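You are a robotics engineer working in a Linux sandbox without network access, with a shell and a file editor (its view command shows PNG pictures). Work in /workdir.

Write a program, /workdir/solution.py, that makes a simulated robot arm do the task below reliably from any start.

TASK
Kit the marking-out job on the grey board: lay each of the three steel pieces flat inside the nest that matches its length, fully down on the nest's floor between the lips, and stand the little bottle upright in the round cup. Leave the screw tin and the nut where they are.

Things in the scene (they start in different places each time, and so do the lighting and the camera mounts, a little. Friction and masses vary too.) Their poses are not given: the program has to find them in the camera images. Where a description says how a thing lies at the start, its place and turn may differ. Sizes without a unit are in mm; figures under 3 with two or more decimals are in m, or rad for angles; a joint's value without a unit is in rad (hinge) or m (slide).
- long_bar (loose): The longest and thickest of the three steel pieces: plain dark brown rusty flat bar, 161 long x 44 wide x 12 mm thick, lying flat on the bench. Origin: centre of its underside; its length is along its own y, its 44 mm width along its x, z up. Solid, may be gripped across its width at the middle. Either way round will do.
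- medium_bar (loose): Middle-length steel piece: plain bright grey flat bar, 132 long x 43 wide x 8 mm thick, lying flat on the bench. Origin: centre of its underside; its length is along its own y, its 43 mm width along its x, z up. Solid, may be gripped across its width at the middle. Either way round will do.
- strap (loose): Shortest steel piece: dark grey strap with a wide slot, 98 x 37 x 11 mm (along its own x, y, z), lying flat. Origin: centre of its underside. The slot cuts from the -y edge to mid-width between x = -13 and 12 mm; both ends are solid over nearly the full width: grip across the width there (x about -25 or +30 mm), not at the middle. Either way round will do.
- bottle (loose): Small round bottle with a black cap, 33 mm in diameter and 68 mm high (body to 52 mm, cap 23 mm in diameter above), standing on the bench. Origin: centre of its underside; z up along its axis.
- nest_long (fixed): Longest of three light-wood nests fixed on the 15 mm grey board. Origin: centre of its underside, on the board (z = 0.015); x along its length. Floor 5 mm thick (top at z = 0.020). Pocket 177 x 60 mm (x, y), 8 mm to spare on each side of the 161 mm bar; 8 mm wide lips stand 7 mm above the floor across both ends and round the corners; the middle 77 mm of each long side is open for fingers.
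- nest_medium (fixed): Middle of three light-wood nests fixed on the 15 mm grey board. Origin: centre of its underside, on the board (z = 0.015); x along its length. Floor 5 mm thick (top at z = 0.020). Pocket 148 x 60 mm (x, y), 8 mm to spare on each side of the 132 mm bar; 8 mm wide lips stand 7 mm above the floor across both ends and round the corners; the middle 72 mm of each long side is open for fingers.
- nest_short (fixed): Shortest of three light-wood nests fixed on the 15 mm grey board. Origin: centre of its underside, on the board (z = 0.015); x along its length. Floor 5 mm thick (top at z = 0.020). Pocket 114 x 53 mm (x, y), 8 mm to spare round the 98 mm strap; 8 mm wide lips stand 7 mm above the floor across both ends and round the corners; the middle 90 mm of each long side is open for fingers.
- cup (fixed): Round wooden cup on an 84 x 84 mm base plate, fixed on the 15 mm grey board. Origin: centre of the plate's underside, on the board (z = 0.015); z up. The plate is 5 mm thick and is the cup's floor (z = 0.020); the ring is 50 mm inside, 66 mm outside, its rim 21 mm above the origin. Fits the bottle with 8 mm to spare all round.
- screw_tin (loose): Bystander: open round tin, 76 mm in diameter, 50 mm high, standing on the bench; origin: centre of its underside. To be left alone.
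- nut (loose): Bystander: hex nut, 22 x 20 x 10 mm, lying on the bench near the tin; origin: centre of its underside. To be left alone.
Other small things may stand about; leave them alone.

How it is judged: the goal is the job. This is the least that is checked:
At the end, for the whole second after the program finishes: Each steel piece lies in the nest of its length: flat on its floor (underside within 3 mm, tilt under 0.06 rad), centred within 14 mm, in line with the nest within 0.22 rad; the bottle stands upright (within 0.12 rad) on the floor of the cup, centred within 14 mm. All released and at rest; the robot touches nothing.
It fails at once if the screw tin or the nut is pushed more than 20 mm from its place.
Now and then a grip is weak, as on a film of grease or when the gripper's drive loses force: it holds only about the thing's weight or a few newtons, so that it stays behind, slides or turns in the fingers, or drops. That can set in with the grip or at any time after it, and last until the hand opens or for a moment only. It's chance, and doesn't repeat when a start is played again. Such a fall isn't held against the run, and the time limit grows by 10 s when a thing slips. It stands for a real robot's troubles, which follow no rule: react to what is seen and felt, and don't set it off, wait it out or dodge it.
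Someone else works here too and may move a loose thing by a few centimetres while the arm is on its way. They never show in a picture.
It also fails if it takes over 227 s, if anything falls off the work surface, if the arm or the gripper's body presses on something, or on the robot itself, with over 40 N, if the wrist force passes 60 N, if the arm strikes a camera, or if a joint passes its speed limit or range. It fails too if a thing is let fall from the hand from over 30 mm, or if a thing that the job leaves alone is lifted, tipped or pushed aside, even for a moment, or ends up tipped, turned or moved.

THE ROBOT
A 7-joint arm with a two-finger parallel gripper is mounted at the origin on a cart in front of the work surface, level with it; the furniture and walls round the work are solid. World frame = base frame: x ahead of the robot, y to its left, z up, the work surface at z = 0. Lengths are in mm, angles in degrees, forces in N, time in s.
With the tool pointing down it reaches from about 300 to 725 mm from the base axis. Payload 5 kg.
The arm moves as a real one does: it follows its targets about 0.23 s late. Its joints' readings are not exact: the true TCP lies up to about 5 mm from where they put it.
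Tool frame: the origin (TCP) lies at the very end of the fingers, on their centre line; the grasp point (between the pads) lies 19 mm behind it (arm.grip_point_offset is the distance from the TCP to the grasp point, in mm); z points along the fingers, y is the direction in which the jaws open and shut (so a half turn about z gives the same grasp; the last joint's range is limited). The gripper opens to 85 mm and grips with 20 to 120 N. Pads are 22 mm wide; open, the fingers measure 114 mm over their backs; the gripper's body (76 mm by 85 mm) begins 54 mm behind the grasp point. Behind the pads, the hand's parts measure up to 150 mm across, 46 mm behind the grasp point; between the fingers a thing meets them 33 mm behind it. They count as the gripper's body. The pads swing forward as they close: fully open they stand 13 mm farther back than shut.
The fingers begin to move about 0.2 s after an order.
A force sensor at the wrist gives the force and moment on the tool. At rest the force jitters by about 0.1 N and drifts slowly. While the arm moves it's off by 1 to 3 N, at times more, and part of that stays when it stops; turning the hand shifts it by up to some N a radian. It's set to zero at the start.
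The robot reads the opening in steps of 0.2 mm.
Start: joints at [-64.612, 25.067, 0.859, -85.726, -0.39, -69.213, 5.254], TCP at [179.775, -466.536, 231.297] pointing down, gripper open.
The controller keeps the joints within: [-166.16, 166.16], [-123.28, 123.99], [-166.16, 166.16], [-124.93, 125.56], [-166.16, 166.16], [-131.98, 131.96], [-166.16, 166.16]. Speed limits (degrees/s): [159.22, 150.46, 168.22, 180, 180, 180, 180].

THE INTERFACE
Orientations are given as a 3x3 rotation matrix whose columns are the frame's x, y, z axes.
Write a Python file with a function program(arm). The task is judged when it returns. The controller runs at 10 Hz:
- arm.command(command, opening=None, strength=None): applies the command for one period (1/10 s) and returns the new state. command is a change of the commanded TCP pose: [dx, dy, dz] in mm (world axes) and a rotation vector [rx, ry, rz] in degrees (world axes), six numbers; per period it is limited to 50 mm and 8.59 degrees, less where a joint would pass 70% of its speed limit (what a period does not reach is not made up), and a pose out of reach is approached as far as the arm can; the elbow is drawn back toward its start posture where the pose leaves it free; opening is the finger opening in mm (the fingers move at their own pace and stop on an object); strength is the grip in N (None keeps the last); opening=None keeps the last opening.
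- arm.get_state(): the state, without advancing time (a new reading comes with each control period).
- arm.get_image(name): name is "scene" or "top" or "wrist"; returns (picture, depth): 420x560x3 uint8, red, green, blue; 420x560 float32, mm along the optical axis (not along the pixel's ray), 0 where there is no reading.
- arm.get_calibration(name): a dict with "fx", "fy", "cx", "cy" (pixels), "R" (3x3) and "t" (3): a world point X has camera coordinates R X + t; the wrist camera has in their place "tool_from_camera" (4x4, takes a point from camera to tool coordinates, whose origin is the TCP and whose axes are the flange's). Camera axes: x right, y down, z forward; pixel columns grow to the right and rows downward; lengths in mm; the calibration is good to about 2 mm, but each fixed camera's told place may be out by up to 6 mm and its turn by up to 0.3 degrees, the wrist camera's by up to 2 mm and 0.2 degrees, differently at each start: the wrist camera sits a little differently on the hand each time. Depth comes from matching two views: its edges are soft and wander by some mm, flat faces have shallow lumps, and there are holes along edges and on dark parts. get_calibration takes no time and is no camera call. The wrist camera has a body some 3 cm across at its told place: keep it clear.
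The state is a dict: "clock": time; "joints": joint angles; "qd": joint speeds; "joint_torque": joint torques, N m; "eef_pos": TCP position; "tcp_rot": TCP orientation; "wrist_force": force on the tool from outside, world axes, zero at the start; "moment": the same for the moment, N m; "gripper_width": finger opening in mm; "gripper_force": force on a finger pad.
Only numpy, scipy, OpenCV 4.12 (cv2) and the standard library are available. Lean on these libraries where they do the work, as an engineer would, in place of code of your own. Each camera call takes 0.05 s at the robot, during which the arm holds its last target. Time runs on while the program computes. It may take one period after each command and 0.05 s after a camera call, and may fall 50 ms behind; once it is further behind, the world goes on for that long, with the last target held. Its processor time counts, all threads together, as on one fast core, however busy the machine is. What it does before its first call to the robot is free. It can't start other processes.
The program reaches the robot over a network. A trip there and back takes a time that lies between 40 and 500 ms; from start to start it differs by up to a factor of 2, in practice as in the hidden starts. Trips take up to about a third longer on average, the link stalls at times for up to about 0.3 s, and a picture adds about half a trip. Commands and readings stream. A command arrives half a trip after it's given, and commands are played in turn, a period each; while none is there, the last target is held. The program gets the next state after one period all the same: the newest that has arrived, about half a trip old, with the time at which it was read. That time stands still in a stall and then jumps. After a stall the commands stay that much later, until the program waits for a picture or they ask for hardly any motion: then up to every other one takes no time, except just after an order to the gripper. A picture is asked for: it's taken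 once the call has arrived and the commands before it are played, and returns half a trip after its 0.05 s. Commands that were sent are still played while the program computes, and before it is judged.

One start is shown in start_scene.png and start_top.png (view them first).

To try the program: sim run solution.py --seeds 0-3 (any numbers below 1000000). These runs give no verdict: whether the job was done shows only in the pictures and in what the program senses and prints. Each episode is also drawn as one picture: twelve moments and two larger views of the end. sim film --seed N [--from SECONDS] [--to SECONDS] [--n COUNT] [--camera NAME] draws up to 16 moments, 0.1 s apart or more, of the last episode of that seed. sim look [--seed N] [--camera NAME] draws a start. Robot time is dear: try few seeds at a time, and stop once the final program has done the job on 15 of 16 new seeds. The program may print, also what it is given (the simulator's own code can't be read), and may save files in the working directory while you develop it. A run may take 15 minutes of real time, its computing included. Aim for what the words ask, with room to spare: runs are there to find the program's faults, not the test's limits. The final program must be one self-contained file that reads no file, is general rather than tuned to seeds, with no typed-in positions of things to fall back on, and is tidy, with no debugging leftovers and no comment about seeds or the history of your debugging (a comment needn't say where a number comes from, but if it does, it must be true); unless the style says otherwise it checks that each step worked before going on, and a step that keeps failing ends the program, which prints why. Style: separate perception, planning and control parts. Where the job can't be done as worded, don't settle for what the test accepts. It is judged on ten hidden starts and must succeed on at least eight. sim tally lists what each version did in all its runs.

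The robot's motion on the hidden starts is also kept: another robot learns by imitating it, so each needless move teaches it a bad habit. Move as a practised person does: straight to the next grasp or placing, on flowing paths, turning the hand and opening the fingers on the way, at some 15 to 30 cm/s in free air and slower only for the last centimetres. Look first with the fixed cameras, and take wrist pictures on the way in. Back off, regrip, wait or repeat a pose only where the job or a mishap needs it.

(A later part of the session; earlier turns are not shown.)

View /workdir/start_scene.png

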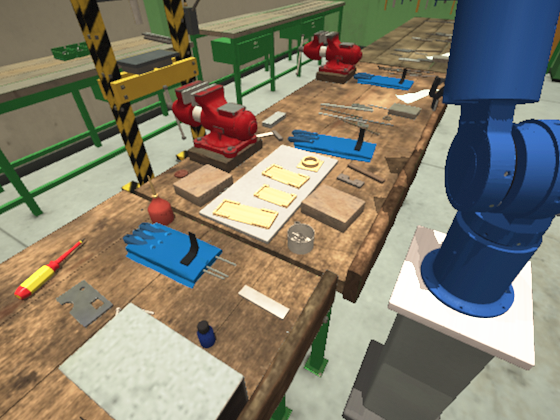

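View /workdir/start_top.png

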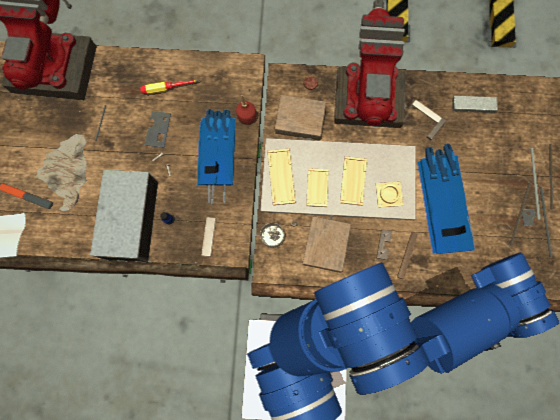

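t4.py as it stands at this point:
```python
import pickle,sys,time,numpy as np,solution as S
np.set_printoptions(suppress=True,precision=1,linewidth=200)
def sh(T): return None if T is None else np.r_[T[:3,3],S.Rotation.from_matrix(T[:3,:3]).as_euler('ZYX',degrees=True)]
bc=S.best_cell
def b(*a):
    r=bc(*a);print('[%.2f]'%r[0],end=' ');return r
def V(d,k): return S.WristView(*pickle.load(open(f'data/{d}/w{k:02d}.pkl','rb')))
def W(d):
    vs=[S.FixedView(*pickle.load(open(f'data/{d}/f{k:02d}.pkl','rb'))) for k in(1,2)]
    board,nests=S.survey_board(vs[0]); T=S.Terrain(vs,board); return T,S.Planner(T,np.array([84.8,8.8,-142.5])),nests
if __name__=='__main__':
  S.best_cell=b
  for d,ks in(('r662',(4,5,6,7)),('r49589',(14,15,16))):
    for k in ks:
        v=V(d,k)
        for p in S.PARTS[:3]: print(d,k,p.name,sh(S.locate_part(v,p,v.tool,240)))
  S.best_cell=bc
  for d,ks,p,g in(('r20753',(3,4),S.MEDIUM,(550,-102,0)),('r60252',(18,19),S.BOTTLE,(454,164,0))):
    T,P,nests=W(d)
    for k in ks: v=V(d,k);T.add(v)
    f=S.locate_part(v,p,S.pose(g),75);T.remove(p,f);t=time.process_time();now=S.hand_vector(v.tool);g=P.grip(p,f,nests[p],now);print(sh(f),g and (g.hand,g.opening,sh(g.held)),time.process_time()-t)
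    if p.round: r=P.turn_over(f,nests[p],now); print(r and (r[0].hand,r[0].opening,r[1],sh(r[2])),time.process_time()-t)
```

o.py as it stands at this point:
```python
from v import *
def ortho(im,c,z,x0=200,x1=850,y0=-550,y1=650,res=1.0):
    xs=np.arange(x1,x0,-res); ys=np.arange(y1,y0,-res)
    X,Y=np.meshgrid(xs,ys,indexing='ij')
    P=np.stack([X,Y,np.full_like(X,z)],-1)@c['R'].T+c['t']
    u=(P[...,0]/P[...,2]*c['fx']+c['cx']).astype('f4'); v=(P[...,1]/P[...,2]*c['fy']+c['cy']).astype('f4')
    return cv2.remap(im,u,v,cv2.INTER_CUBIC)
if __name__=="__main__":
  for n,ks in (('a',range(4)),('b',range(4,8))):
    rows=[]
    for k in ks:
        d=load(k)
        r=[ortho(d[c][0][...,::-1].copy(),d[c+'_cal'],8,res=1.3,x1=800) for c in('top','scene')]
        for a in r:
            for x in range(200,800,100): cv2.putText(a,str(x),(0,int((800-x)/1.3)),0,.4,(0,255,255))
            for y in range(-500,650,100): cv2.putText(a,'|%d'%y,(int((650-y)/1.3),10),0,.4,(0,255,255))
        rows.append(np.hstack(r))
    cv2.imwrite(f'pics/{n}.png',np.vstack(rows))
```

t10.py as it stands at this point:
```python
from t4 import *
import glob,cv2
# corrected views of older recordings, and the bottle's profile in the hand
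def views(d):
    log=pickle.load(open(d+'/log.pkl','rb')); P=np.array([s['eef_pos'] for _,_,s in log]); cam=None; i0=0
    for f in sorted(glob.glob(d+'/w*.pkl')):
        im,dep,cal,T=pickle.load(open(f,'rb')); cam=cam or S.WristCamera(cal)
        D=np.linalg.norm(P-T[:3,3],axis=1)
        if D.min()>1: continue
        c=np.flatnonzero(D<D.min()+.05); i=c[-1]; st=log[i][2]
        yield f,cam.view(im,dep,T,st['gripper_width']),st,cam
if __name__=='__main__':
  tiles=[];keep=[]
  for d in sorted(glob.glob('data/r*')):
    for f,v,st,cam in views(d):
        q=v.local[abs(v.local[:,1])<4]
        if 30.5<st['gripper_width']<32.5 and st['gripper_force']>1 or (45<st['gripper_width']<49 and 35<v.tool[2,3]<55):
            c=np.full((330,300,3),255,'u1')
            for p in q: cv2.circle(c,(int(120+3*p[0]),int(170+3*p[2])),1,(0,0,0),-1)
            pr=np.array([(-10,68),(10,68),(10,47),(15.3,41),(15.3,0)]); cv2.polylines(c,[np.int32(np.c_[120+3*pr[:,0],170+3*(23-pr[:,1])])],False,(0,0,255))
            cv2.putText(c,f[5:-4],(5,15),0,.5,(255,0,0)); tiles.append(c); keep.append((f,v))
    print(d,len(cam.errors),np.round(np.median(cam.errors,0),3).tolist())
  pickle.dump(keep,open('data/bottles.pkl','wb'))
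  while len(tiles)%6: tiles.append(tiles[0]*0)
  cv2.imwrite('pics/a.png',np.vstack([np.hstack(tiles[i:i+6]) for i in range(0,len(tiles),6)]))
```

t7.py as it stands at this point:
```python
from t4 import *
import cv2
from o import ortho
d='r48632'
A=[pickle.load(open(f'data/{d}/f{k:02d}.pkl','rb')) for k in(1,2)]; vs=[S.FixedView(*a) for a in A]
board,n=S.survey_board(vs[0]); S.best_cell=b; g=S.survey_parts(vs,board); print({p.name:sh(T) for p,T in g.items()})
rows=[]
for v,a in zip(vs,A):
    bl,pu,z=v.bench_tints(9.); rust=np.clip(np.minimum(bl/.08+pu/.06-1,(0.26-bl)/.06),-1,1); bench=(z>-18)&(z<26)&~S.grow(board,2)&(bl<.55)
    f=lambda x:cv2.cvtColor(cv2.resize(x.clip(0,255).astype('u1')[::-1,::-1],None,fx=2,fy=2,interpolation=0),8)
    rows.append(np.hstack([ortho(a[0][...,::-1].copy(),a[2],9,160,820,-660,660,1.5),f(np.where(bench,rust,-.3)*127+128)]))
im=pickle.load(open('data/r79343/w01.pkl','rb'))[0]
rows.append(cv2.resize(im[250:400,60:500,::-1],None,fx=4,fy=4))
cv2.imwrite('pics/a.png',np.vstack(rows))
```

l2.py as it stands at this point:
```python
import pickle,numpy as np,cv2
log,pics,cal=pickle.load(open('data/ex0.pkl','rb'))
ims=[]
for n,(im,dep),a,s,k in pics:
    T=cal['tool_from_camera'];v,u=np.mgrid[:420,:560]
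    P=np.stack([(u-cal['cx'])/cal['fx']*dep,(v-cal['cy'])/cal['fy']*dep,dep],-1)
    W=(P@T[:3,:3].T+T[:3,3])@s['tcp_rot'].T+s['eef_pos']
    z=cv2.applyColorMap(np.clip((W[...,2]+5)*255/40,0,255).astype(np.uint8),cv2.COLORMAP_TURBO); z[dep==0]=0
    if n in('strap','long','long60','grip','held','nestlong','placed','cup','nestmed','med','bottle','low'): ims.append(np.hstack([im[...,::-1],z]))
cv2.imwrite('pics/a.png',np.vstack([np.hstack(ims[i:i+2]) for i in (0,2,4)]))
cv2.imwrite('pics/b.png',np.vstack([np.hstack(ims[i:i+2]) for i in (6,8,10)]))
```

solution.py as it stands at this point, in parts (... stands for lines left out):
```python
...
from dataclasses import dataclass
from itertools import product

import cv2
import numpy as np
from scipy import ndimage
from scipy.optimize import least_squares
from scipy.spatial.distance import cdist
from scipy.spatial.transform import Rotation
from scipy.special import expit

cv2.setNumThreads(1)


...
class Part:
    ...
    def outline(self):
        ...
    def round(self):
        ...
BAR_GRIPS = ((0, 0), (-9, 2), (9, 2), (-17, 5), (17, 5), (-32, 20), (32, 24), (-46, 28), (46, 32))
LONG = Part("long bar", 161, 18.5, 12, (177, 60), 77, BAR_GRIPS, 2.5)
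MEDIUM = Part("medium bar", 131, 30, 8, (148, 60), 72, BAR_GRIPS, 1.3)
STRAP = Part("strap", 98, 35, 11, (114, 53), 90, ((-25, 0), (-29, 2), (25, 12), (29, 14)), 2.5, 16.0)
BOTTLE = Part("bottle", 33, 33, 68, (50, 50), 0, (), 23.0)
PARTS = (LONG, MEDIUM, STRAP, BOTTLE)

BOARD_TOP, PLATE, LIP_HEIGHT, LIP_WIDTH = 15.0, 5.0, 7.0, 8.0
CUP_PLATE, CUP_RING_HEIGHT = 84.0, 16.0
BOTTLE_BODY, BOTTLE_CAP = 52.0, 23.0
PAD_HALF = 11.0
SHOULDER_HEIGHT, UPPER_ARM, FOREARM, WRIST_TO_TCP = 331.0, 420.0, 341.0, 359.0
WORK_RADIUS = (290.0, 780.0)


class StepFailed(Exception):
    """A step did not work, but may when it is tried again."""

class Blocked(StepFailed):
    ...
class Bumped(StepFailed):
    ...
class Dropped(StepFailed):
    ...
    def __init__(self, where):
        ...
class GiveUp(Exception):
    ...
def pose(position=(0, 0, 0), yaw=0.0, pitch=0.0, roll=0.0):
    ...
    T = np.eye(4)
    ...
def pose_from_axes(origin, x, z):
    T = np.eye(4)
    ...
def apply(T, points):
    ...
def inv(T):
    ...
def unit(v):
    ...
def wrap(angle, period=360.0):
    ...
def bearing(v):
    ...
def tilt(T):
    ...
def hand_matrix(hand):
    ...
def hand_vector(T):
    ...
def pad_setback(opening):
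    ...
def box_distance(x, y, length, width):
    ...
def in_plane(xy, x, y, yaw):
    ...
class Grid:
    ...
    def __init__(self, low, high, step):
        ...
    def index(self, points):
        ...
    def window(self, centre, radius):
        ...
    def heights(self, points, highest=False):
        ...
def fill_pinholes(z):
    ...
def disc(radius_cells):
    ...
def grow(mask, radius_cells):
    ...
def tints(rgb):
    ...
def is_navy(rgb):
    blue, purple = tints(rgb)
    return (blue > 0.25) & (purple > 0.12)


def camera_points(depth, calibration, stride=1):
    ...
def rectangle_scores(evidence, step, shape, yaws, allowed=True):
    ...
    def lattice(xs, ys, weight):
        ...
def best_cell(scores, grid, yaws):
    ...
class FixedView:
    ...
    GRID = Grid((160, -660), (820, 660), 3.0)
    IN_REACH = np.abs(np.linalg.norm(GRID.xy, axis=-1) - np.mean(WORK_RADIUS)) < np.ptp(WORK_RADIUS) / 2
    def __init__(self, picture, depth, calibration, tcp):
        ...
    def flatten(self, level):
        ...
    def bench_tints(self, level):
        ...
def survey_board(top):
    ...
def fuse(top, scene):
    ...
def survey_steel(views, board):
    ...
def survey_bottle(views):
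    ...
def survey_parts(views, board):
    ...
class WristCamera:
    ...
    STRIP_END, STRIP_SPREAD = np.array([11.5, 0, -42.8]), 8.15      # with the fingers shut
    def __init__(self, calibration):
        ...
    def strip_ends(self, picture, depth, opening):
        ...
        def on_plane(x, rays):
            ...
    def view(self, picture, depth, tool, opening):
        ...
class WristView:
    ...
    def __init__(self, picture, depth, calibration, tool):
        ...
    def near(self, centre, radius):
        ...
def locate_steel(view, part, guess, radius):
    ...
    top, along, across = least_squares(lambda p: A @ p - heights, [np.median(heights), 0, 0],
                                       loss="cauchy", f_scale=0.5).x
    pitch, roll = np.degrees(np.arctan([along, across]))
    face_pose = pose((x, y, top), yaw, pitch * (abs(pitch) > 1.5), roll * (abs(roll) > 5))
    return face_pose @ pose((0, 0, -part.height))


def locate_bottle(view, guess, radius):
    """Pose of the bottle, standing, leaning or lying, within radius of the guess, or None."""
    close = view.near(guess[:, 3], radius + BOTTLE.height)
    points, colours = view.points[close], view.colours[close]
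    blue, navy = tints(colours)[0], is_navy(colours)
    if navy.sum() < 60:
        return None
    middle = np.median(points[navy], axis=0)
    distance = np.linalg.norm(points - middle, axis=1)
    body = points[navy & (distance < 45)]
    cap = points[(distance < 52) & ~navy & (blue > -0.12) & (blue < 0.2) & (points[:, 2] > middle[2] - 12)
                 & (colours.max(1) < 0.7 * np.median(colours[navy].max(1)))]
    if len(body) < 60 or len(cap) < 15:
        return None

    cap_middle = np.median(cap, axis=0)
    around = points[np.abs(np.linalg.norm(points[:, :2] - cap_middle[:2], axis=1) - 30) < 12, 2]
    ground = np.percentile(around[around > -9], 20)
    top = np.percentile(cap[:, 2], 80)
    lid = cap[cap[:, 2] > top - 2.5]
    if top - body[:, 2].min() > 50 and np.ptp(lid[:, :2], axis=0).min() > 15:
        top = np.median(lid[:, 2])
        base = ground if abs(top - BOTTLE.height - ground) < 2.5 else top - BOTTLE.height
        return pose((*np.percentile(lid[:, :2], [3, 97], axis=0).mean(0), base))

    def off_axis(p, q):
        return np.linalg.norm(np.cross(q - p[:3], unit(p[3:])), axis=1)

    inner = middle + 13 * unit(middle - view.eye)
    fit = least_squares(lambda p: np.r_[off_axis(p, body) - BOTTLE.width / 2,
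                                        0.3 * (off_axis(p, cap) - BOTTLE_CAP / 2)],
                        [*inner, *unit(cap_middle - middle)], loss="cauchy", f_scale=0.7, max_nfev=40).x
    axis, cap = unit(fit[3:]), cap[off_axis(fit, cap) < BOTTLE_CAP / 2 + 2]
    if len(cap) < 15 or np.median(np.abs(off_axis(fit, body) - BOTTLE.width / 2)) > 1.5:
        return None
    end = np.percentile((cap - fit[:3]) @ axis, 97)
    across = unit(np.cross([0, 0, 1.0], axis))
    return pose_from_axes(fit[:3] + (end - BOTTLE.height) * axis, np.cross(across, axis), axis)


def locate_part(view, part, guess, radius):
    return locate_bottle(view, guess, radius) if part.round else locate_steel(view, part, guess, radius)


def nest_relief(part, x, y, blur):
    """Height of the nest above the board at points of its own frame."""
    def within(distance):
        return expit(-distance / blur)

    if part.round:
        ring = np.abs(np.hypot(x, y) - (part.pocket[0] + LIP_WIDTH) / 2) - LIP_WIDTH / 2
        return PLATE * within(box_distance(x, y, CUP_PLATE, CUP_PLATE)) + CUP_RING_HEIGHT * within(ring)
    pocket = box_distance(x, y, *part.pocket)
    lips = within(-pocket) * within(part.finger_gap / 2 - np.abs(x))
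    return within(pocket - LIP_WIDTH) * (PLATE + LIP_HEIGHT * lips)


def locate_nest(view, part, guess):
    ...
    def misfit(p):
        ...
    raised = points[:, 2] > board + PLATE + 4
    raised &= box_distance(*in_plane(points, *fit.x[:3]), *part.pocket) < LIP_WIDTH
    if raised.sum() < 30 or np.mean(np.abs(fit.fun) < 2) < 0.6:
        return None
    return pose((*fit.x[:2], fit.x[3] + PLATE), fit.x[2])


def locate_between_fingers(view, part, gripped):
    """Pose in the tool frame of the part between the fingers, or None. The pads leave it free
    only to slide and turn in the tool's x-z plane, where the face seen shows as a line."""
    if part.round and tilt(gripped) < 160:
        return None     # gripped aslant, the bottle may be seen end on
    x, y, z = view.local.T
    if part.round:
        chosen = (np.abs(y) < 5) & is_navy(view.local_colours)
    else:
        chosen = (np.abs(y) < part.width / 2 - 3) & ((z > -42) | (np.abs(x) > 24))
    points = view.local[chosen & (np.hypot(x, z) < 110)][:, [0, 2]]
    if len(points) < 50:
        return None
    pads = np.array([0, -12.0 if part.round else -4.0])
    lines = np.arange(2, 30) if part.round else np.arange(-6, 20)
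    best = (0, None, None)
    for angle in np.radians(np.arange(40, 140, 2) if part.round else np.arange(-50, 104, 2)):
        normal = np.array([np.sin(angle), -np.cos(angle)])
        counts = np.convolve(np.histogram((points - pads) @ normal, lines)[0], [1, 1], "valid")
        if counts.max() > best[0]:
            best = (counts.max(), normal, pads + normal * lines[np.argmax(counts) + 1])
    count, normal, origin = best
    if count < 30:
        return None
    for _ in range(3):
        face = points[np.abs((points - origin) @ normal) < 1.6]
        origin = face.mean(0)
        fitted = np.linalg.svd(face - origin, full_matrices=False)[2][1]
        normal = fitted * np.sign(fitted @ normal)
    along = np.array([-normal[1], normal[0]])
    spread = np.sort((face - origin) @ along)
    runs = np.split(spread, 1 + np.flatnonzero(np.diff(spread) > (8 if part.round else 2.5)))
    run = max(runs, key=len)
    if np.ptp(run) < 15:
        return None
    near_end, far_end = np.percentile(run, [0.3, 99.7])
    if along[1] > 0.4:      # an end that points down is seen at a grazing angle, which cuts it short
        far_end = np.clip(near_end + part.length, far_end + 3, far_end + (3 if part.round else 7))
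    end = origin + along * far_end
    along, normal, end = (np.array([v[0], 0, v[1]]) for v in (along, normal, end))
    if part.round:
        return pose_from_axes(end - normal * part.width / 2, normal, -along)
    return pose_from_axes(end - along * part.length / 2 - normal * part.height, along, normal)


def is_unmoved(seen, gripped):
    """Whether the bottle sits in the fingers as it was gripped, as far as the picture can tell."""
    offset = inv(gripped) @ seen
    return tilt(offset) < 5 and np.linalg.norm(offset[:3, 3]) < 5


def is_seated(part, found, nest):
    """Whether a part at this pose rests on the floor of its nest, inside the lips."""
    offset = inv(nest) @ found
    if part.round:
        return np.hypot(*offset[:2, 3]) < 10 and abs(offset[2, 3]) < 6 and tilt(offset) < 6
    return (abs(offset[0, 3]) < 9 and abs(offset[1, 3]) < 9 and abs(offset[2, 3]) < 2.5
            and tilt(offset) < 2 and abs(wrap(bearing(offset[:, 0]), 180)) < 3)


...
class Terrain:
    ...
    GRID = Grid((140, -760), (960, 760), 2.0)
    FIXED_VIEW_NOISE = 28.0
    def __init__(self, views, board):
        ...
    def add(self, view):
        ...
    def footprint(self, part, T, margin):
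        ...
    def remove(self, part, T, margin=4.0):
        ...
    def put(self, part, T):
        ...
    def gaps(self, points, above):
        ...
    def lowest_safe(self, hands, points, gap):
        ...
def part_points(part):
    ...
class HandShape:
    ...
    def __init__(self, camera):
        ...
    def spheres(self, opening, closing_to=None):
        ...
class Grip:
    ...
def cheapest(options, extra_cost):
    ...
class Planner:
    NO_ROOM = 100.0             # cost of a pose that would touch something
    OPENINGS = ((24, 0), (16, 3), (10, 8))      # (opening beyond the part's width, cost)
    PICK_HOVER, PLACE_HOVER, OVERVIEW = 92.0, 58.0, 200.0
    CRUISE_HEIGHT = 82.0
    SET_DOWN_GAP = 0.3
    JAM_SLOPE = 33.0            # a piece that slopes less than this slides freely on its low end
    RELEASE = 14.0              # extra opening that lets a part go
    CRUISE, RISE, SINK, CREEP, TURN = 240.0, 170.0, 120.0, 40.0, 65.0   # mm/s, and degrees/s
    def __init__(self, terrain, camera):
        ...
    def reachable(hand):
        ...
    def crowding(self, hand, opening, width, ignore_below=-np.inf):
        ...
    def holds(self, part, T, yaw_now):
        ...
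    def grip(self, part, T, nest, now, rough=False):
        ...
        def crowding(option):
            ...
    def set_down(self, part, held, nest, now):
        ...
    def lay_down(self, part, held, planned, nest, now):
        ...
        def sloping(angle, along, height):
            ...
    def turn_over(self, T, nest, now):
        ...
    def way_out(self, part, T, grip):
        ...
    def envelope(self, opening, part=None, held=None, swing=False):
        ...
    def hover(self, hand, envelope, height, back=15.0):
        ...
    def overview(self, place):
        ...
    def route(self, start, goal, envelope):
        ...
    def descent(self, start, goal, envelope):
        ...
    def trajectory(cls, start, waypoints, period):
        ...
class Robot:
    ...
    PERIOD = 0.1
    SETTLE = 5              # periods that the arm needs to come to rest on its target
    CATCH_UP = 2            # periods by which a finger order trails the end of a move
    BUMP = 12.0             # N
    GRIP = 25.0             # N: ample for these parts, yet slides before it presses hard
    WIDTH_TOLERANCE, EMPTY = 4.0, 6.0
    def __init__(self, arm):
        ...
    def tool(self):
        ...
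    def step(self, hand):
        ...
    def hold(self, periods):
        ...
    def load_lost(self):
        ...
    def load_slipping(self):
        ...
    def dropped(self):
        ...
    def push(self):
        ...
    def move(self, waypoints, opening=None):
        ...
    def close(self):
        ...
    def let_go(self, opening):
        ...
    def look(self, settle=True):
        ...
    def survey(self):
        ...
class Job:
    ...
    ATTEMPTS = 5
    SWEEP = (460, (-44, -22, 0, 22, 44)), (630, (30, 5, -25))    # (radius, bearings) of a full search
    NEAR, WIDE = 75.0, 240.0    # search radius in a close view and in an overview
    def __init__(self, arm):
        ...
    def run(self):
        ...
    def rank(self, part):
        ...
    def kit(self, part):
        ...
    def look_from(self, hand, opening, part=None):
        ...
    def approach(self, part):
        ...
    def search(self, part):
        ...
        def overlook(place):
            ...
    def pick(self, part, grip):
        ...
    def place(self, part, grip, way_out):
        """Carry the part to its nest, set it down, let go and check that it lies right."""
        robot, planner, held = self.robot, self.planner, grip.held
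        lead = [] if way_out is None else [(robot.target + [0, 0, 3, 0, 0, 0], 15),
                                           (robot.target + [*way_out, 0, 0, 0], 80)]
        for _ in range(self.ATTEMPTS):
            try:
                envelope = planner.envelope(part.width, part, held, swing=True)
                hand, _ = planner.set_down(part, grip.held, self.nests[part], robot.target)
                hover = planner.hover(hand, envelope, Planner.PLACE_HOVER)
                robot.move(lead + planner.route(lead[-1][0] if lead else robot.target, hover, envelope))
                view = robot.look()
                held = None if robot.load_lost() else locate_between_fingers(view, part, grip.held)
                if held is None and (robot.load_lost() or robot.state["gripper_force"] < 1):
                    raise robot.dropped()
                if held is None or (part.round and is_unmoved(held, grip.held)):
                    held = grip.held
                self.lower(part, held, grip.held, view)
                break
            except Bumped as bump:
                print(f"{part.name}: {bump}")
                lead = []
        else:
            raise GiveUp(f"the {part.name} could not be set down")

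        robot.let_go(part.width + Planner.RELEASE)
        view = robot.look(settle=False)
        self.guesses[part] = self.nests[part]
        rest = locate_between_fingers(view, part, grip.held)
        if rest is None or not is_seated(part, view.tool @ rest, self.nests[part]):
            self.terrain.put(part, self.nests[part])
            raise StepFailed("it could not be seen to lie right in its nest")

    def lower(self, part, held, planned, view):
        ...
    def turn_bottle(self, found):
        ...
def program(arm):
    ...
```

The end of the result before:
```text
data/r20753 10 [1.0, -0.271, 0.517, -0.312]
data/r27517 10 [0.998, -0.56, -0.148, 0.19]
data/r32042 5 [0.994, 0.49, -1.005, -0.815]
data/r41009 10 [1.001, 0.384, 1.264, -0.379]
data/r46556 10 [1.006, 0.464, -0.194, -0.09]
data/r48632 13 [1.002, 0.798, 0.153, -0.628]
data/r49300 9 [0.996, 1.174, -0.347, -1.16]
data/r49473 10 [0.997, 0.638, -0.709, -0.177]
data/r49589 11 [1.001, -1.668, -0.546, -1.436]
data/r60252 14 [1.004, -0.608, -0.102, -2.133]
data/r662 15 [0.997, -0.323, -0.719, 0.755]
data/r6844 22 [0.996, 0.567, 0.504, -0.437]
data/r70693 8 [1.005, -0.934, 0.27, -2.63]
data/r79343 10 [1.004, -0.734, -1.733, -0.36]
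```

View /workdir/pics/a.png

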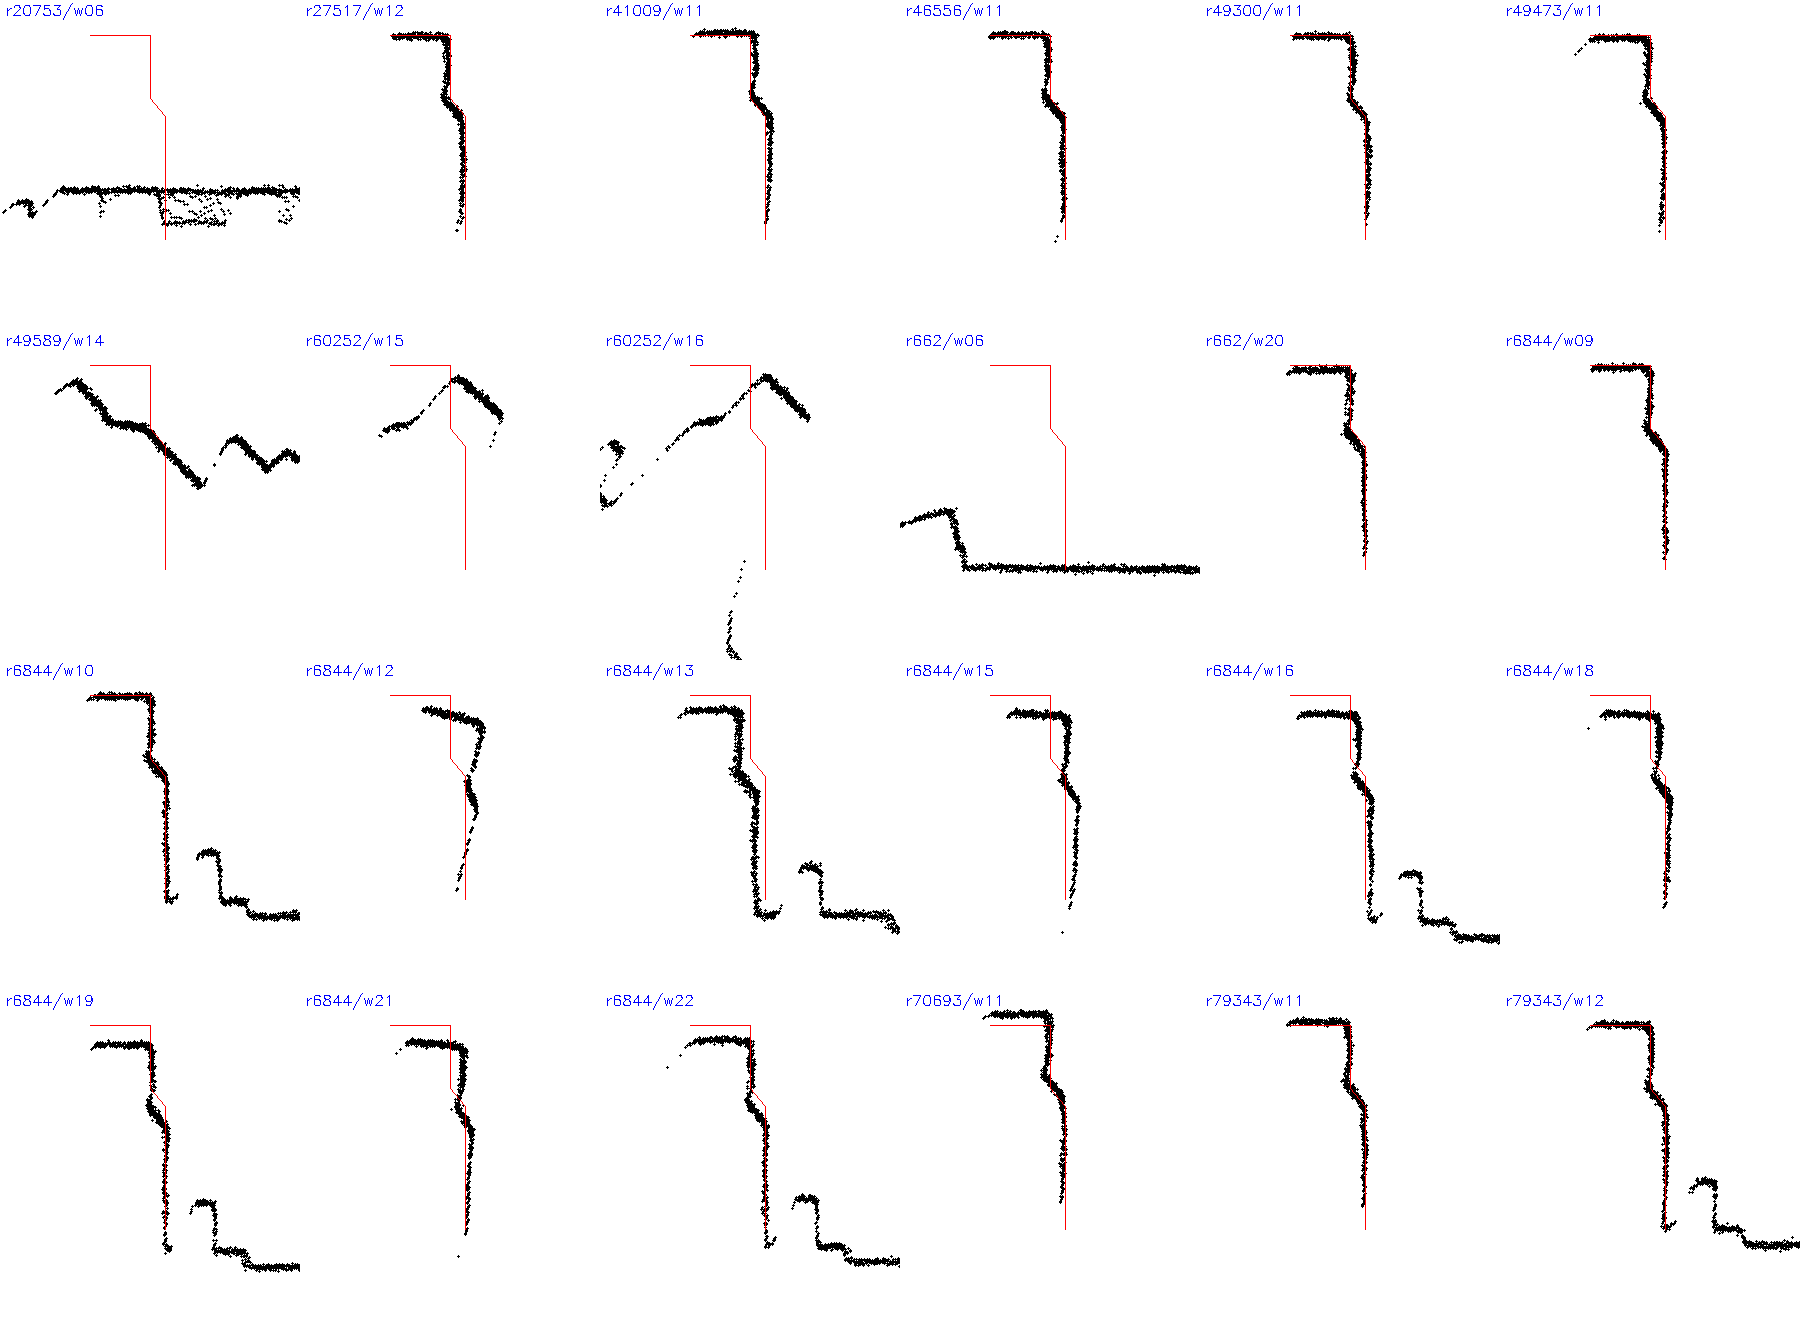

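```bash
cd /workdir && cat > e2.py <<'E'
exec(open('ed.py').read())
rep("(blue > 0.25) & (purple > 0.12)","(blue > 0.2) & (purple > 0.1)")
between('def locate_bottle(','    def off_axis','''def locate_bottle(view, guess, radius):
    """Pose of the bottle, standing, leaning or lying, within radius of the guess, or None."""
    close = view.near(guess[:, 3], radius + BOTTLE.height)
    points, colours = view.points[close], view.colours[close]
    navy = is_navy(colours)
    if navy.sum() < 30:
        return None
    middle = np.median(points[navy], axis=0)
    standing = locate_standing_bottle(points, middle)
    return locate_fallen_bottle(points, colours, middle, view.eye) if standing is None else standing


def locate_standing_bottle(points, middle):
    """Goes by the flat round top of the cap, the highest thing near this point of the body."""
    aside, z = np.linalg.norm(points[:, :2] - middle[:2], axis=1), points[:, 2]
    near = points[(aside < 29) & (z < middle[2] + 60)]
    if len(near) < 60:
        return None
    lid = near[np.abs(near[:, 2] - np.sort(near[:, 2])[-15] + 0.5) < 2]
    low, high = np.percentile(lid[:, :2], [3, 97], axis=0)
    centre, top = (low + high) / 2, np.median(lid[:, 2])
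    ground = np.percentile(z[(aside < 45) & (z > -9)], 10)
    spread = np.linalg.eigvalsh(np.cov(lid[:, :2].T)) ** 0.5
    if top - ground < 50 or np.abs(4 * spread - BOTTLE_CAP).max() > 6:
        return None
    return pose((*centre, ground if abs(top - BOTTLE.height - ground) < 2.5 else top - BOTTLE.height))


def locate_fallen_bottle(points, colours, middle, eye):
    """Fits a cylinder to the blue body and the black cap."""
    blue, navy = tints(colours)[0], is_navy(colours)
    distance = np.linalg.norm(points - middle, axis=1)
    body = points[navy & (distance < 45)]
    cap = points[(distance < 52) & ~navy & (blue > -0.12) & (blue < 0.2) & (points[:, 2] > middle[2] - 12)
                 & (colours.max(1) < 0.7 * np.median(colours[navy].max(1)))]
    if len(body) < 60 or len(cap) < 15:
        return None

''')
rep("unit(middle - view.eye)","unit(middle - eye)")
rep("unit(cap_middle - middle)","unit(np.median(cap, axis=0) - middle)")
between('def locate_between_fingers(','    best = (0, None','''def locate_between_fingers(view, part, gripped):
    """Pose in the tool frame of the part between the fingers, or None. The pads leave it free
    only to slide and turn in the tool's x-z plane, so its outline in that plane is enough."""
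    return bottle_between_fingers(view, gripped) if part.round else steel_between_fingers(view, part)


def bottle_between_fingers(view, gripped):
    """Matches the bottle's side profile to the points along the middle of the hand."""
    points = view.local[(np.abs(view.local[:, 1]) < 4) & (np.linalg.norm(view.local, axis=1) < 90)]
    if tilt(gripped) < 160 or len(points) < 50:     # gripped aslant, it may be seen end on
        return None
    profile = np.vstack([np.linspace(a, b, 8) for a, b in zip(BOTTLE_PROFILE, BOTTLE_PROFILE[1:])])
    profile, tree = profile - [0, BOTTLE_BODY / 2], KDTree(points[:, [0, 2]] * [1, -1])

    def misfit(p):
        x, height, lean = np.transpose(p)[..., None]
        u, v = in_plane(profile, 0, 0, lean)
        return np.minimum(tree.query(np.stack([x + u, height + v], -1), distance_upper_bound=4)[0], 4)

    tries = np.array(list(product(range(-9, 10, 3), range(-36, 13, 3), range(-40, 41, 8))), float)
    start = tries[np.argmin(misfit(tries).mean(1))]
    tries = start + np.array(list(product(np.linspace(-1, 1, 9), repeat=3))) * [2, 2, 6]
    misfits = misfit(tries).mean(1)
    if misfits.min() > 1.0:
        return None
    x, height, lean = tries[np.argmin(misfits)]
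    return pose((x, 0, -height), 0, lean, 180) @ pose((0, 0, -BOTTLE_BODY / 2))


def steel_between_fingers(view, part):
    """Finds the top face as a line, and the piece's end on that line."""
    x, y, z = view.local.T
    chosen = (np.abs(y) < part.width / 2 - 3) & ((z > -42) | (np.abs(x) > 24))
    points = view.local[chosen & (np.hypot(x, z) < 110)][:, [0, 2]]
    if len(points) < 50:
        return None
    pads, lines = np.array([0, -4.0]), np.arange(-6, 20)
''')
rep("np.arange(40, 140, 2) if part.round else np.arange(-50, 104, 2)","np.arange(-50, 104, 2)")
rep("(8 if part.round else 2.5)","2.5")
rep("far_end + (3 if part.round else 7))","far_end + 7)")
rep('''    if part.round:
        return pose_from_axes(end - normal * part.width / 2, normal, -along)
''','')
between('def is_unmoved','def is_seated','')
rep("if held is None or (part.round and is_unmoved(held, grip.held)):","if held is None:")
rep("BOTTLE_BODY, BOTTLE_CAP = 52.0, 23.0\n","BOTTLE_BODY, BOTTLE_CAP = 52.0, 23.0\nBOTTLE_PROFILE = (-8, 68), (10, 68), (9.5, 47), (15.3, 41), (15.3, 24), (15.3, 8)     # (radius, height)\n")
rep("from scipy.spatial.distance","from scipy.spatial import KDTree\nfrom scipy.spatial.distance")
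save()
E
python e2.py; cat > t11.py <<'E'
from t10 import *
g=S.inv(S.pose((0,0,23),0,0,180))
for f,v in pickle.load(open('data/bottles.pkl','rb')):
    t=time.process_time(); r=S.locate_between_fingers(v,S.BOTTLE,g); print(f,sh(r),round(time.process_time()-t,3))
for d in sorted(glob.glob('data/r*')):
    for f,v,st,cam in views(d):
        n=S.is_navy(v.colours).sum()
        if n>5 and v.tool[2,3]>75 and st['gripper_force']<1: print(f,n,v.tool[:3,3],sh(S.locate_bottle(v,v.tool,240)))
E
python t11.py
```

```text
data/r20753/w06.pkl None 0.036
data/r27517/w12.pkl [ -2.2   0.   24.    0.   -1.5 180. ] 0.051
data/r41009/w11.pkl [  0.3   0.   22.    0.   -1.5 180. ] 0.05
data/r46556/w11.pkl [ -1.   0.  23.   0.   0. 180.] 0.053
data/r49300/w11.pkl [ -0.2   0.   24.    0.   -1.5 180. ] 0.051
data/r49473/w11.pkl [ -1.7   0.   24.5   0.   -1.5 180. ] 0.052
data/r49589/w14.pkl [ 24.7   0.   15.    0.   44.5 180. ] 0.044
data/r60252/w15.pkl None 0.03
data/r60252/w16.pkl None 0.032
data/r662/w06.pkl None 0.041
data/r662/w20.pkl [ -0.5   0.   24.5   0.    0.  180. ] 0.048
data/r6844/w09.pkl [  0.    0.   23.5   0.    0.  180. ] 0.05
data/r6844/w10.pkl [  0.    0.   23.5   0.    0.  180. ] 0.052
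data/r6844/w12.pkl [ -5.5   0.   27.2   0.  -14.5 180. ] 0.041
data/r6844/w13.pkl [ -3.5   0.   29.    0.    0.  180. ] 0.048
data/r6844/w15.pkl [  1.9   0.   29.5   0.   -3.5 180. ] 0.044
data/r6844/w16.pkl [  1.3   0.   30.5   0.   -1.5 180. ] 0.049
data/r6844/w18.pkl [ -0.6   0.   29.    0.   -3.5 180. ] 0.051
data/r6844/w19.pkl [ -0.7   0.   29.5   0.   -1.5 180. ] 0.049
data/r6844/w21.pkl [ -0.8   0.   29.4   0.   -5.  180. ] 0.049
data/r6844/w22.pkl [ -0.7   0.   28.5   0.   -1.5 180. ] 0.046
data/r70693/w11.pkl [ -0.5   0.   20.    0.    0.  180. ] 0.051
data/r79343/w11.pkl [ -0.5   0.   22.    0.    0.  180. ] 0.05
data/r79343/w12.pkl [  0.    0.   23.5   0.    0.  180. ] 0.052
data/r20753/w01.pkl 894 [ 372.6 -252.1   93.1] [ 357.  -404.3  118.7  -89.7    2.1 -180. ]
data/r20753/w11.pkl 304 [ 343.5 -388.7  116.3] [ 354.1 -400.5   -1.5    0.     0.     0. ]
data/r20753/w12.pkl 487 [ 376.5 -409.   200.4] [ 399.8 -394.8   13.4  -68.6   68.6    0. ]
data/r27517/w11.pkl 290 [ 300.8 -289.5  115.1] [ 309.8 -287.2   -1.5    0.     0.     0. ]
data/r32042/w10.pkl 267 [ 295.2 -292.1  115.6] [ 312.1 -293.9   -1.     0.     0.     0. ]
data/r41009/w04.pkl 424 [439.2 275.3  94. ] None
data/r41009/w10.pkl 287 [387.2 427.1 115.6] [404.2 436.9  -2.    0.    0.    0. ]
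data/r46556/w07.pkl 723 [399.7 218.6  94. ] [425.5 311.5  -3.4   0.    0.    0. ]
data/r46556/w10.pkl 276 [403.4 310.4 116.7] [426.7 312.1  -1.    0.    0.    0. ]
data/r48632/w01.pkl 759 [ 378.7 -362.3   93.5] [ 346.6 -270.8   -2.1    0.     0.     0. ]
data/r48632/w02.pkl 755 [ 376.4 -356.2   90.9] [ 346.  -271.4   -1.5    0.     0.     0. ]
data/r48632/w03.pkl 714 [ 373.2 -343.7   91.4] [ 346.9 -270.8   -1.5    0.     0.     0. ]
data/r48632/w07.pkl 200 [423.8 -25.3 200.3] None
data/r48632/w08.pkl 7 [481.1 420.  200.9] None
data/r49300/w07.pkl 776 [421.7 313.1  95.1] [372.8 208.2  -0.9   0.    0.    0. ]
data/r49473/w10.pkl 256 [472.3 406.1 115.6] [492.7 411.1  -2.1   0.    0.    0. ]
data/r49589/w07.pkl 18 [354.7 231.6  95. ] None
data/r49589/w10.pkl 245 [373.6 399.5 115.7] [395.3 402.8  -1.7   0.    0.    0. ]
data/r49589/w11.pkl 438 [423.5 375.1 200.8] [427.5 314.   15.3 -75.2  89.8  -0. ]
data/r60252/w01.pkl 85 [ 345.2 -345.1   93.3] None
data/r60252/w09.pkl 665 [436.3 348.8  95.1] [393.6 271.1  -0.  157.7   3.    0. ]
data/r60252/w12.pkl 233 [367.4 271.5 116. ] [393.2 271.7  -1.2   0.    0.    0. ]
data/r60252/w14.pkl 464 [521.9  75.1  97.8] [452.9  73.5  15.8   4.4  81.6   0. ]
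data/r662/w17.pkl 265 [450.7 224.4 117. ] [472.1 226.7  -1.2   0.    0.    0. ]
data/r662/w18.pkl 105 [489.5 226.1 200.4] [ 488.7  216.2    2.8 -106.7   14.4    0. ]
data/r662/w19.pkl 271 [476.6 203.  118.3] [486.3 210.4  -2.2   0.    0.    0. ]
data/r6844/w01.pkl 653 [ 376.3 -337.8   93.1] [ 420.3 -284.2   -1.7    0.     0.     0. ]
data/r6844/w08.pkl 234 [ 397.3 -268.4  115.7] [ 420.2 -282.8   -2.     0.     0.     0. ]
data/r6844/w11.pkl 286 [689.9  74.5 133.3] [705.6  73.8  19.2   0.    0.    0. ]
data/r6844/w14.pkl 275 [694.5  83.6 134.4] [705.1  76.   19.3   0.    0.    0. ]
data/r6844/w17.pkl 268 [700.9  86.4 133.9] [705.4  70.6  19.2   0.    0.    0. ]
data/r6844/w20.pkl 273 [700.9  86.2 133.9] [705.4  70.3  19.    0.    0.    0. ]
data/r70693/w07.pkl 590 [441.2 376.7  93.6] [520.8 299.9  -2.    0.    0.    0. ]
data/r70693/w10.pkl 260 [501.5 299.5 114.8] [521.1 297.5  -2.1   0.    0.    0. ]
data/r79343/w04.pkl 508 [442.4 279.9  95.1] [ 402.1  351.4  120.5 -135.5    3.3 -180. ]
data/r79343/w10.pkl 294 [391.4 360.8 115.7] [409.  356.2  -1.7   0.    0.    0. ]
```

```bash
cd /workdir && cat > e3.py <<'E'
exec(open('ed.py').read())
rep("pose((x, 0, -height), 0, lean, 180)","pose((x, 0, -height), 0, lean * (abs(lean) > 3), 180)")
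rep("if len(cap) < 15 or np.median(np.abs(off_axis(fit, body) - BOTTLE.width / 2)) > 1.5:","if len(cap) < 15 or axis[2] < -0.5 or np.median(np.abs(off_axis(fit, body) - BOTTLE.width / 2)) > 1.5:")
save()
E
python e3.py; cat > t12.py <<'E'
from t4 import *
import cv2,glob
from o import ortho
rows=[]
for d in ('r48632','r6844','r70693'):
  A=[pickle.load(open(f'data/{d}/f{k:02d}.pkl','rb')) for k in(1,2)]; vs=[S.FixedView(*a) for a in A]
  board,n=S.survey_board(vs[0])
  for v,a in zip(vs,A):
    bl,pu,z=v.bench_tints(9.)
    loc=lambda m,k=25:m-(cv2.medianBlur(np.uint8(np.clip(m*400+128,0,255)),k)-128.)/400
    f=lambda x:cv2.cvtColor((x.clip(0,255).astype('u1'))[::-1,::-1].copy(),8)
    o=ortho(a[0][...,::-1].copy(),a[2],9,160,820,-660,660,3.)
    g=np.log(o.mean(-1)+3)[::-1,::-1]
    rows.append(np.hstack([o,f(loc(bl)*600+128),f(loc(pu)*900+128),f(loc(g/4)*600+128)]))
cv2.imwrite('pics/a.png',np.vstack(rows))
E
python t12.py
```

View /workdir/pics/a.png

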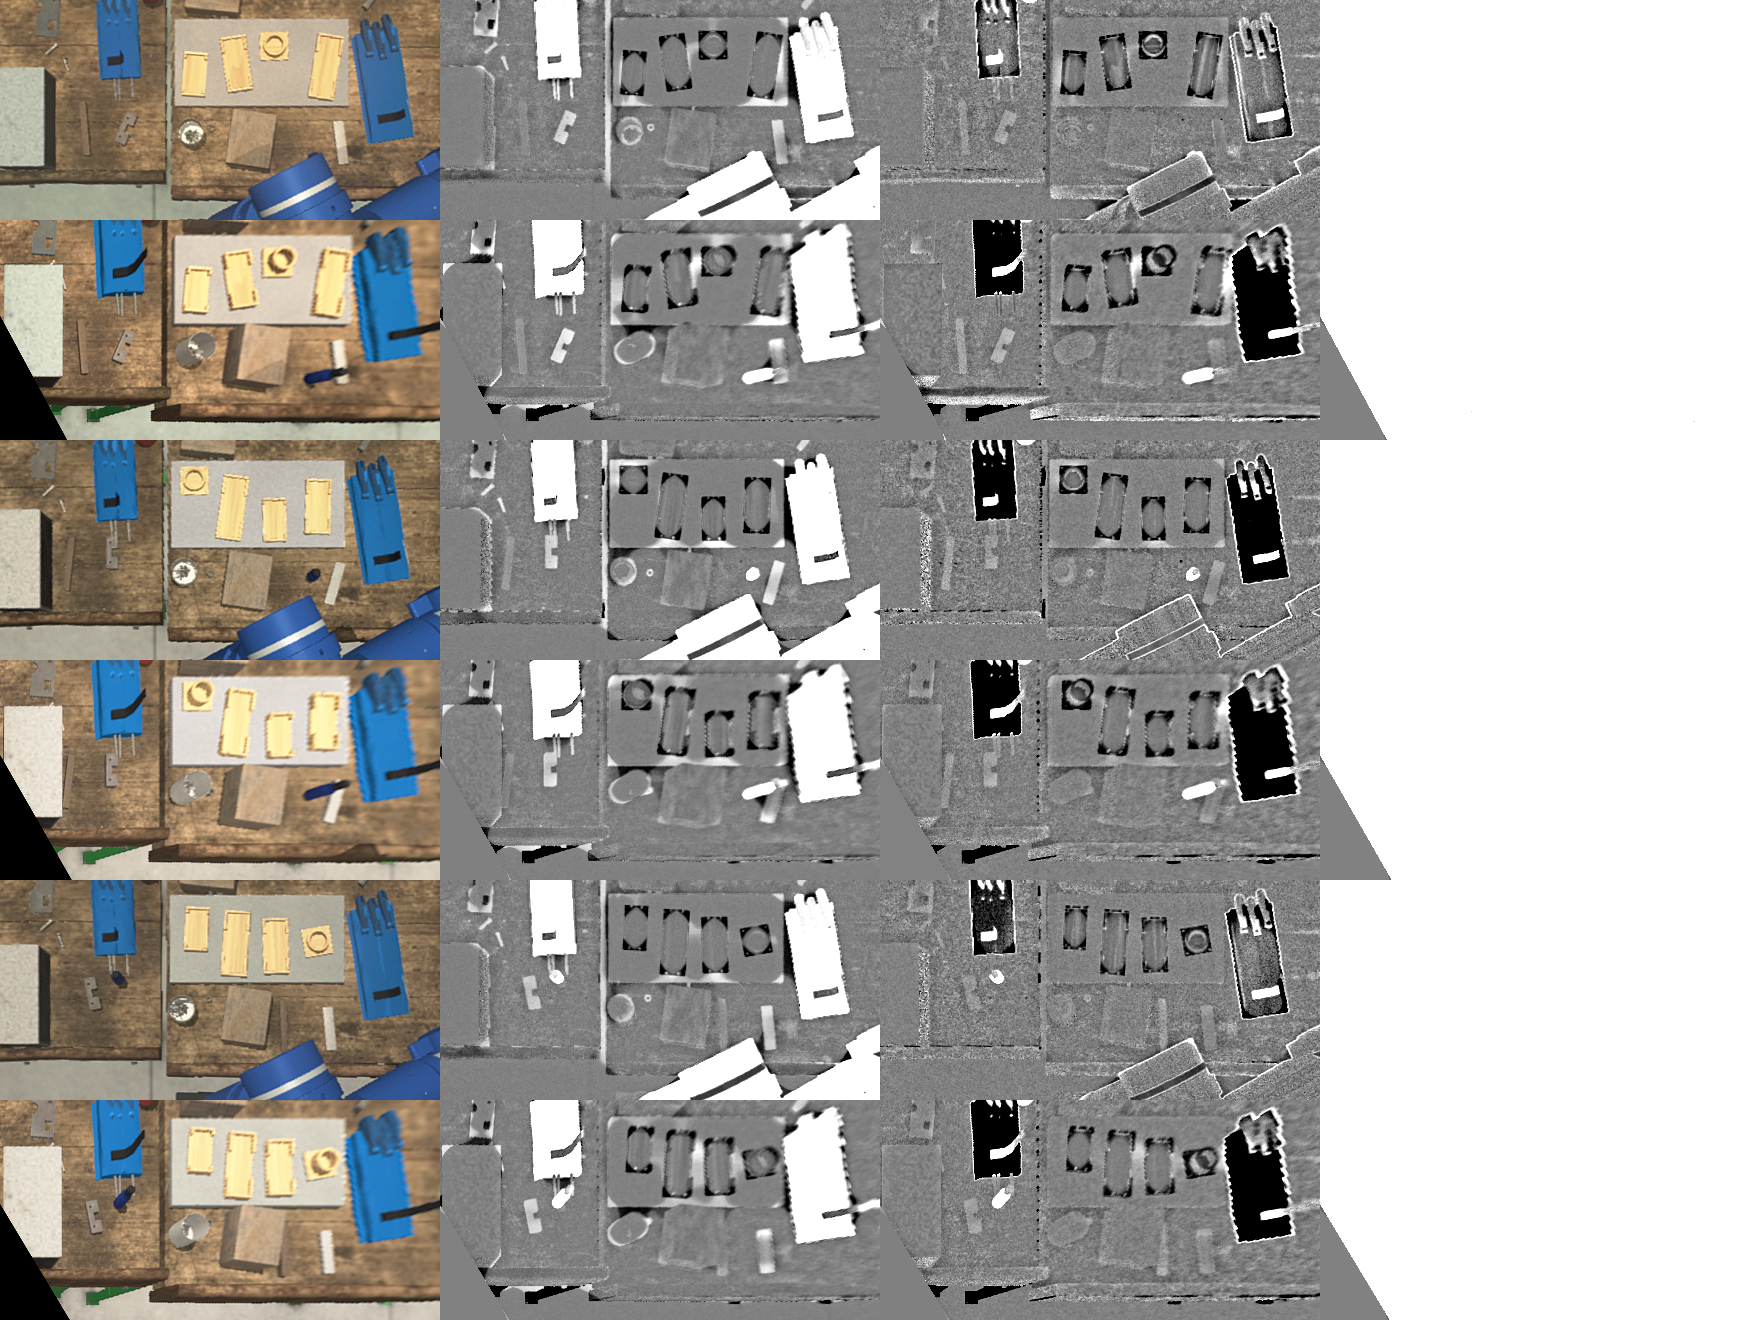

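```bash
cd /workdir && cat > t13.py <<'E'
from t4 import *
from solution import *
import glob
np.set_printoptions(precision=2)
D=[]
for d in sorted(glob.glob('data/r*')):
  vs=[S.FixedView(*pickle.load(open(f'{d}/f{k:02d}.pkl','rb'))) for k in(1,2)]; D.append((d,vs,S.survey_board(vs[0])[0]))
def run(local,kb,kp,off,g,verbose=False):
  out=[]
  for d,views,board in D:
    grid, bright, rusty = FixedView.GRID, [], []
    for view in views:
        blue, purple, z = view.bench_tints(9.0)
        bench = (z > -18) & ~grow(z>26,g) & ~grow(board, 2) & (blue < 0.55)
        if local:
            blue,purple=(t-(cv2.medianBlur(np.uint8(np.clip(np.where(bench,t,0)*400+128.5,0,255)),local)-128.)/400 for t in (blue,purple))
        rust = np.minimum(blue / kb + purple / kp - off, (0.26 - blue) / 0.06)
        for maps, likeness in (bright, blue / 0.08 - 1.3), (rusty, rust):
            maps.append(np.where(bench, np.clip(likeness, -1, 1), -0.3).astype(np.float32))
    yaws = np.arange(-90, 90, 6); o=[]
    for part, maps in (MEDIUM, bright), (STRAP, bright), (LONG, rusty):
        scores = fuse(*(rectangle_scores(m, grid.step, part.outline, yaws, FixedView.IN_REACH) for m in maps))
        score, (x, y, yaw) = best_cell(scores, grid, yaws)
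        bd=box_distance(*in_plane(grid.xy, x, y, yaw), part.length, part.width)
        s2,p2=best_cell(scores*(bd>30),grid,yaws)
        o.append([score,s2,x,y,*p2[:2]])
        for e in bright + rusty: e[bd<14] = -1
    out.append(o)
    if verbose: print(d[5:].ljust(7),*[('%.2f/%.2f (%d,%d) (%d,%d)'%tuple(a)).ljust(36) for a in o])
  out=np.array(out); print(local,kb,kp,off,g,'min',out[...,0].min(0),'margin',(out[...,0]-out[...,1]).min(0),(out[...,0]-out[...,1]).mean(0))
run(0,.08,.06,1,0,1); run(31,.08,.06,1,0,1)
for a in ((31,.06,.045,1,0),(31,.06,.045,1,2),(31,.08,.06,1,2),(31,.05,.06,1,2),(31,.08,.04,1,2),(31,.05,.04,1.4,2),(41,.06,.045,1,1)): run(*a)
E
python t13.py
```

```text
r20753  1.39/0.87 (388,-255) (511,297)       1.27/0.52 (499,297) (424,93)         0.87/0.57 (481,399) (439,78)        
r27517  1.67/0.89 (487,420) (382,-381)       1.22/0.61 (367,-381) (424,99)        1.22/0.57 (472,231) (412,-21)       
r32042  1.45/1.02 (466,417) (463,294)        1.47/0.61 (451,297) (409,114)        0.98/0.54 (373,-228) (406,-24)      
r41009  1.74/0.82 (454,276) (400,-201)       1.29/0.62 (388,-210) (427,93)        1.28/0.58 (385,-348) (433,75)       
r46556  1.24/0.97 (403,-303) (427,225)       1.41/0.63 (439,228) (439,102)        1.10/0.58 (385,-366) (445,144)      
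r48632  1.19/0.96 (394,-360) (454,279)       1.38/0.51 (439,285) (433,87)         0.58/0.51 (409,-24) (418,120)       
r49300  1.26/1.08 (367,-321) (469,279)       1.61/0.65 (457,288) (418,108)        0.95/0.70 (394,-231) (367,-282)     
r49473  1.62/0.97 (487,216) (370,-387)       1.41/0.57 (388,-387) (424,87)        1.03/0.56 (376,-258) (433,66)       
r49589  1.41/1.07 (388,-354) (412,228)       1.63/0.61 (394,228) (430,102)        1.08/0.55 (400,-240) (451,141)      
r60252  1.46/0.85 (361,-345) (403,-213)      1.31/0.54 (415,-216) (406,105)       0.91/0.53 (451,348) (409,-21)       
r662    1.57/0.75 (400,-312) (409,-198)      0.86/0.60 (424,-201) (415,117)       0.85/0.53 (475,375) (460,144)       
r6844   1.32/1.08 (391,-342) (499,327)       1.54/0.63 (484,324) (424,93)         1.01/0.57 (448,453) (418,138)       
r70693  1.32/0.96 (376,-327) (475,384)       1.43/0.60 (481,384) (442,132)        0.87/0.57 (382,-192) (463,105)      
r79343  1.33/0.67 (376,-363) (370,-192)      0.95/0.51 (376,-192) (442,117)       1.17/0.55 (457,279) (412,-27)       
0 0.08 0.06 1 0 min [1.19 0.86 0.58] margin [0.19 0.25 0.08] [0.5  0.75 0.43]
r20753  1.37/0.79 (391,-258) (478,294)       1.02/0.50 (499,291) (415,87)         0.59/0.51 (430,138) (409,78)        
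r27517  1.54/0.75 (487,420) (373,-381)       1.08/0.68 (367,-381) (418,90)        1.31/0.57 (475,231) (412,-21)       
r32042  1.44/1.02 (463,417) (460,294)        1.36/0.54 (451,297) (406,93)         0.96/0.56 (373,-228) (415,75)       
r41009  1.71/0.73 (454,273) (400,-201)       1.04/0.52 (388,-204) (418,99)        1.21/0.59 (385,-348) (427,75)       
r46556  1.26/1.04 (412,-306) (427,225)       1.54/0.61 (436,228) (412,114)        0.87/0.62 (385,-366) (421,72)       
r48632  1.08/0.94 (394,-360) (421,291)       1.33/0.45 (436,282) (439,66)         0.58/0.53 (409,-24) (418,123)       
r49300  1.12/1.10 (367,-318) (454,291)       1.58/0.62 (460,285) (409,117)        0.83/0.58 (394,-231) (424,75)       
r49473  1.53/0.80 (487,219) (376,-387)       0.99/0.54 (388,-387) (406,78)        0.98/0.68 (376,-258) (415,-24)      
r49589  1.35/1.10 (388,-354) (409,228)       1.64/0.65 (394,228) (427,93)         1.07/0.52 (400,-240) (418,141)      
r60252  1.00/0.85 (361,-345) (403,-213)      1.26/0.59 (415,-216) (397,108)       0.56/0.54 (397,60) (778,42)         
r662    1.49/0.58 (400,-312) (445,141)       0.64/0.52 (415,114) (433,-201)       0.68/0.61 (403,-189) (463,99)       
r6844   1.25/0.87 (391,-342) (475,324)       1.27/0.67 (481,327) (415,90)         0.57/0.55 (427,144) (457,99)        
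r70693  1.18/0.72 (376,-327) (496,387)       1.07/0.57 (472,381) (421,99)         0.65/0.58 (355,-192) (463,105)      
r79343  1.20/0.64 (376,-360) (361,-195)      0.92/0.54 (379,-192) (430,99)        1.23/0.55 (457,279) (412,-27)       
31 0.08 0.06 1 0 min [1.   0.64 0.56] margin [0.02 0.12 0.02] [0.47 0.62 0.29]
31 0.06 0.045 1 0 min [1.   0.64 0.6 ] margin [0.02 0.12 0.04] [0.47 0.62 0.39]
31 0.06 0.045 1 2 min [1.03 0.57 0.53] margin [0.03 0.02 0.  ] [0.48 0.63 0.38]
31 0.08 0.06 1 2 min [1.03 0.57 0.5 ] margin [0.03 0.02 0.01] [0.48 0.63 0.33]
31 0.05 0.06 1 2 min [1.03 0.57 0.54] margin [0.03 0.02 0.  ] [0.48 0.63 0.36]
31 0.08 0.04 1 2 min [1.03 0.57 0.51] margin [0.03 0.02 0.03] [0.48 0.63 0.4 ]
31 0.05 0.04 1.4 2 min [1.03 0.57 0.53] margin [0.03 0.02 0.  ] [0.48 0.63 0.39]
41 0.06 0.045 1 1 min [1.11 0.76 0.61] margin [0.15 0.26 0.05] [0.53 0.73 0.42]
```

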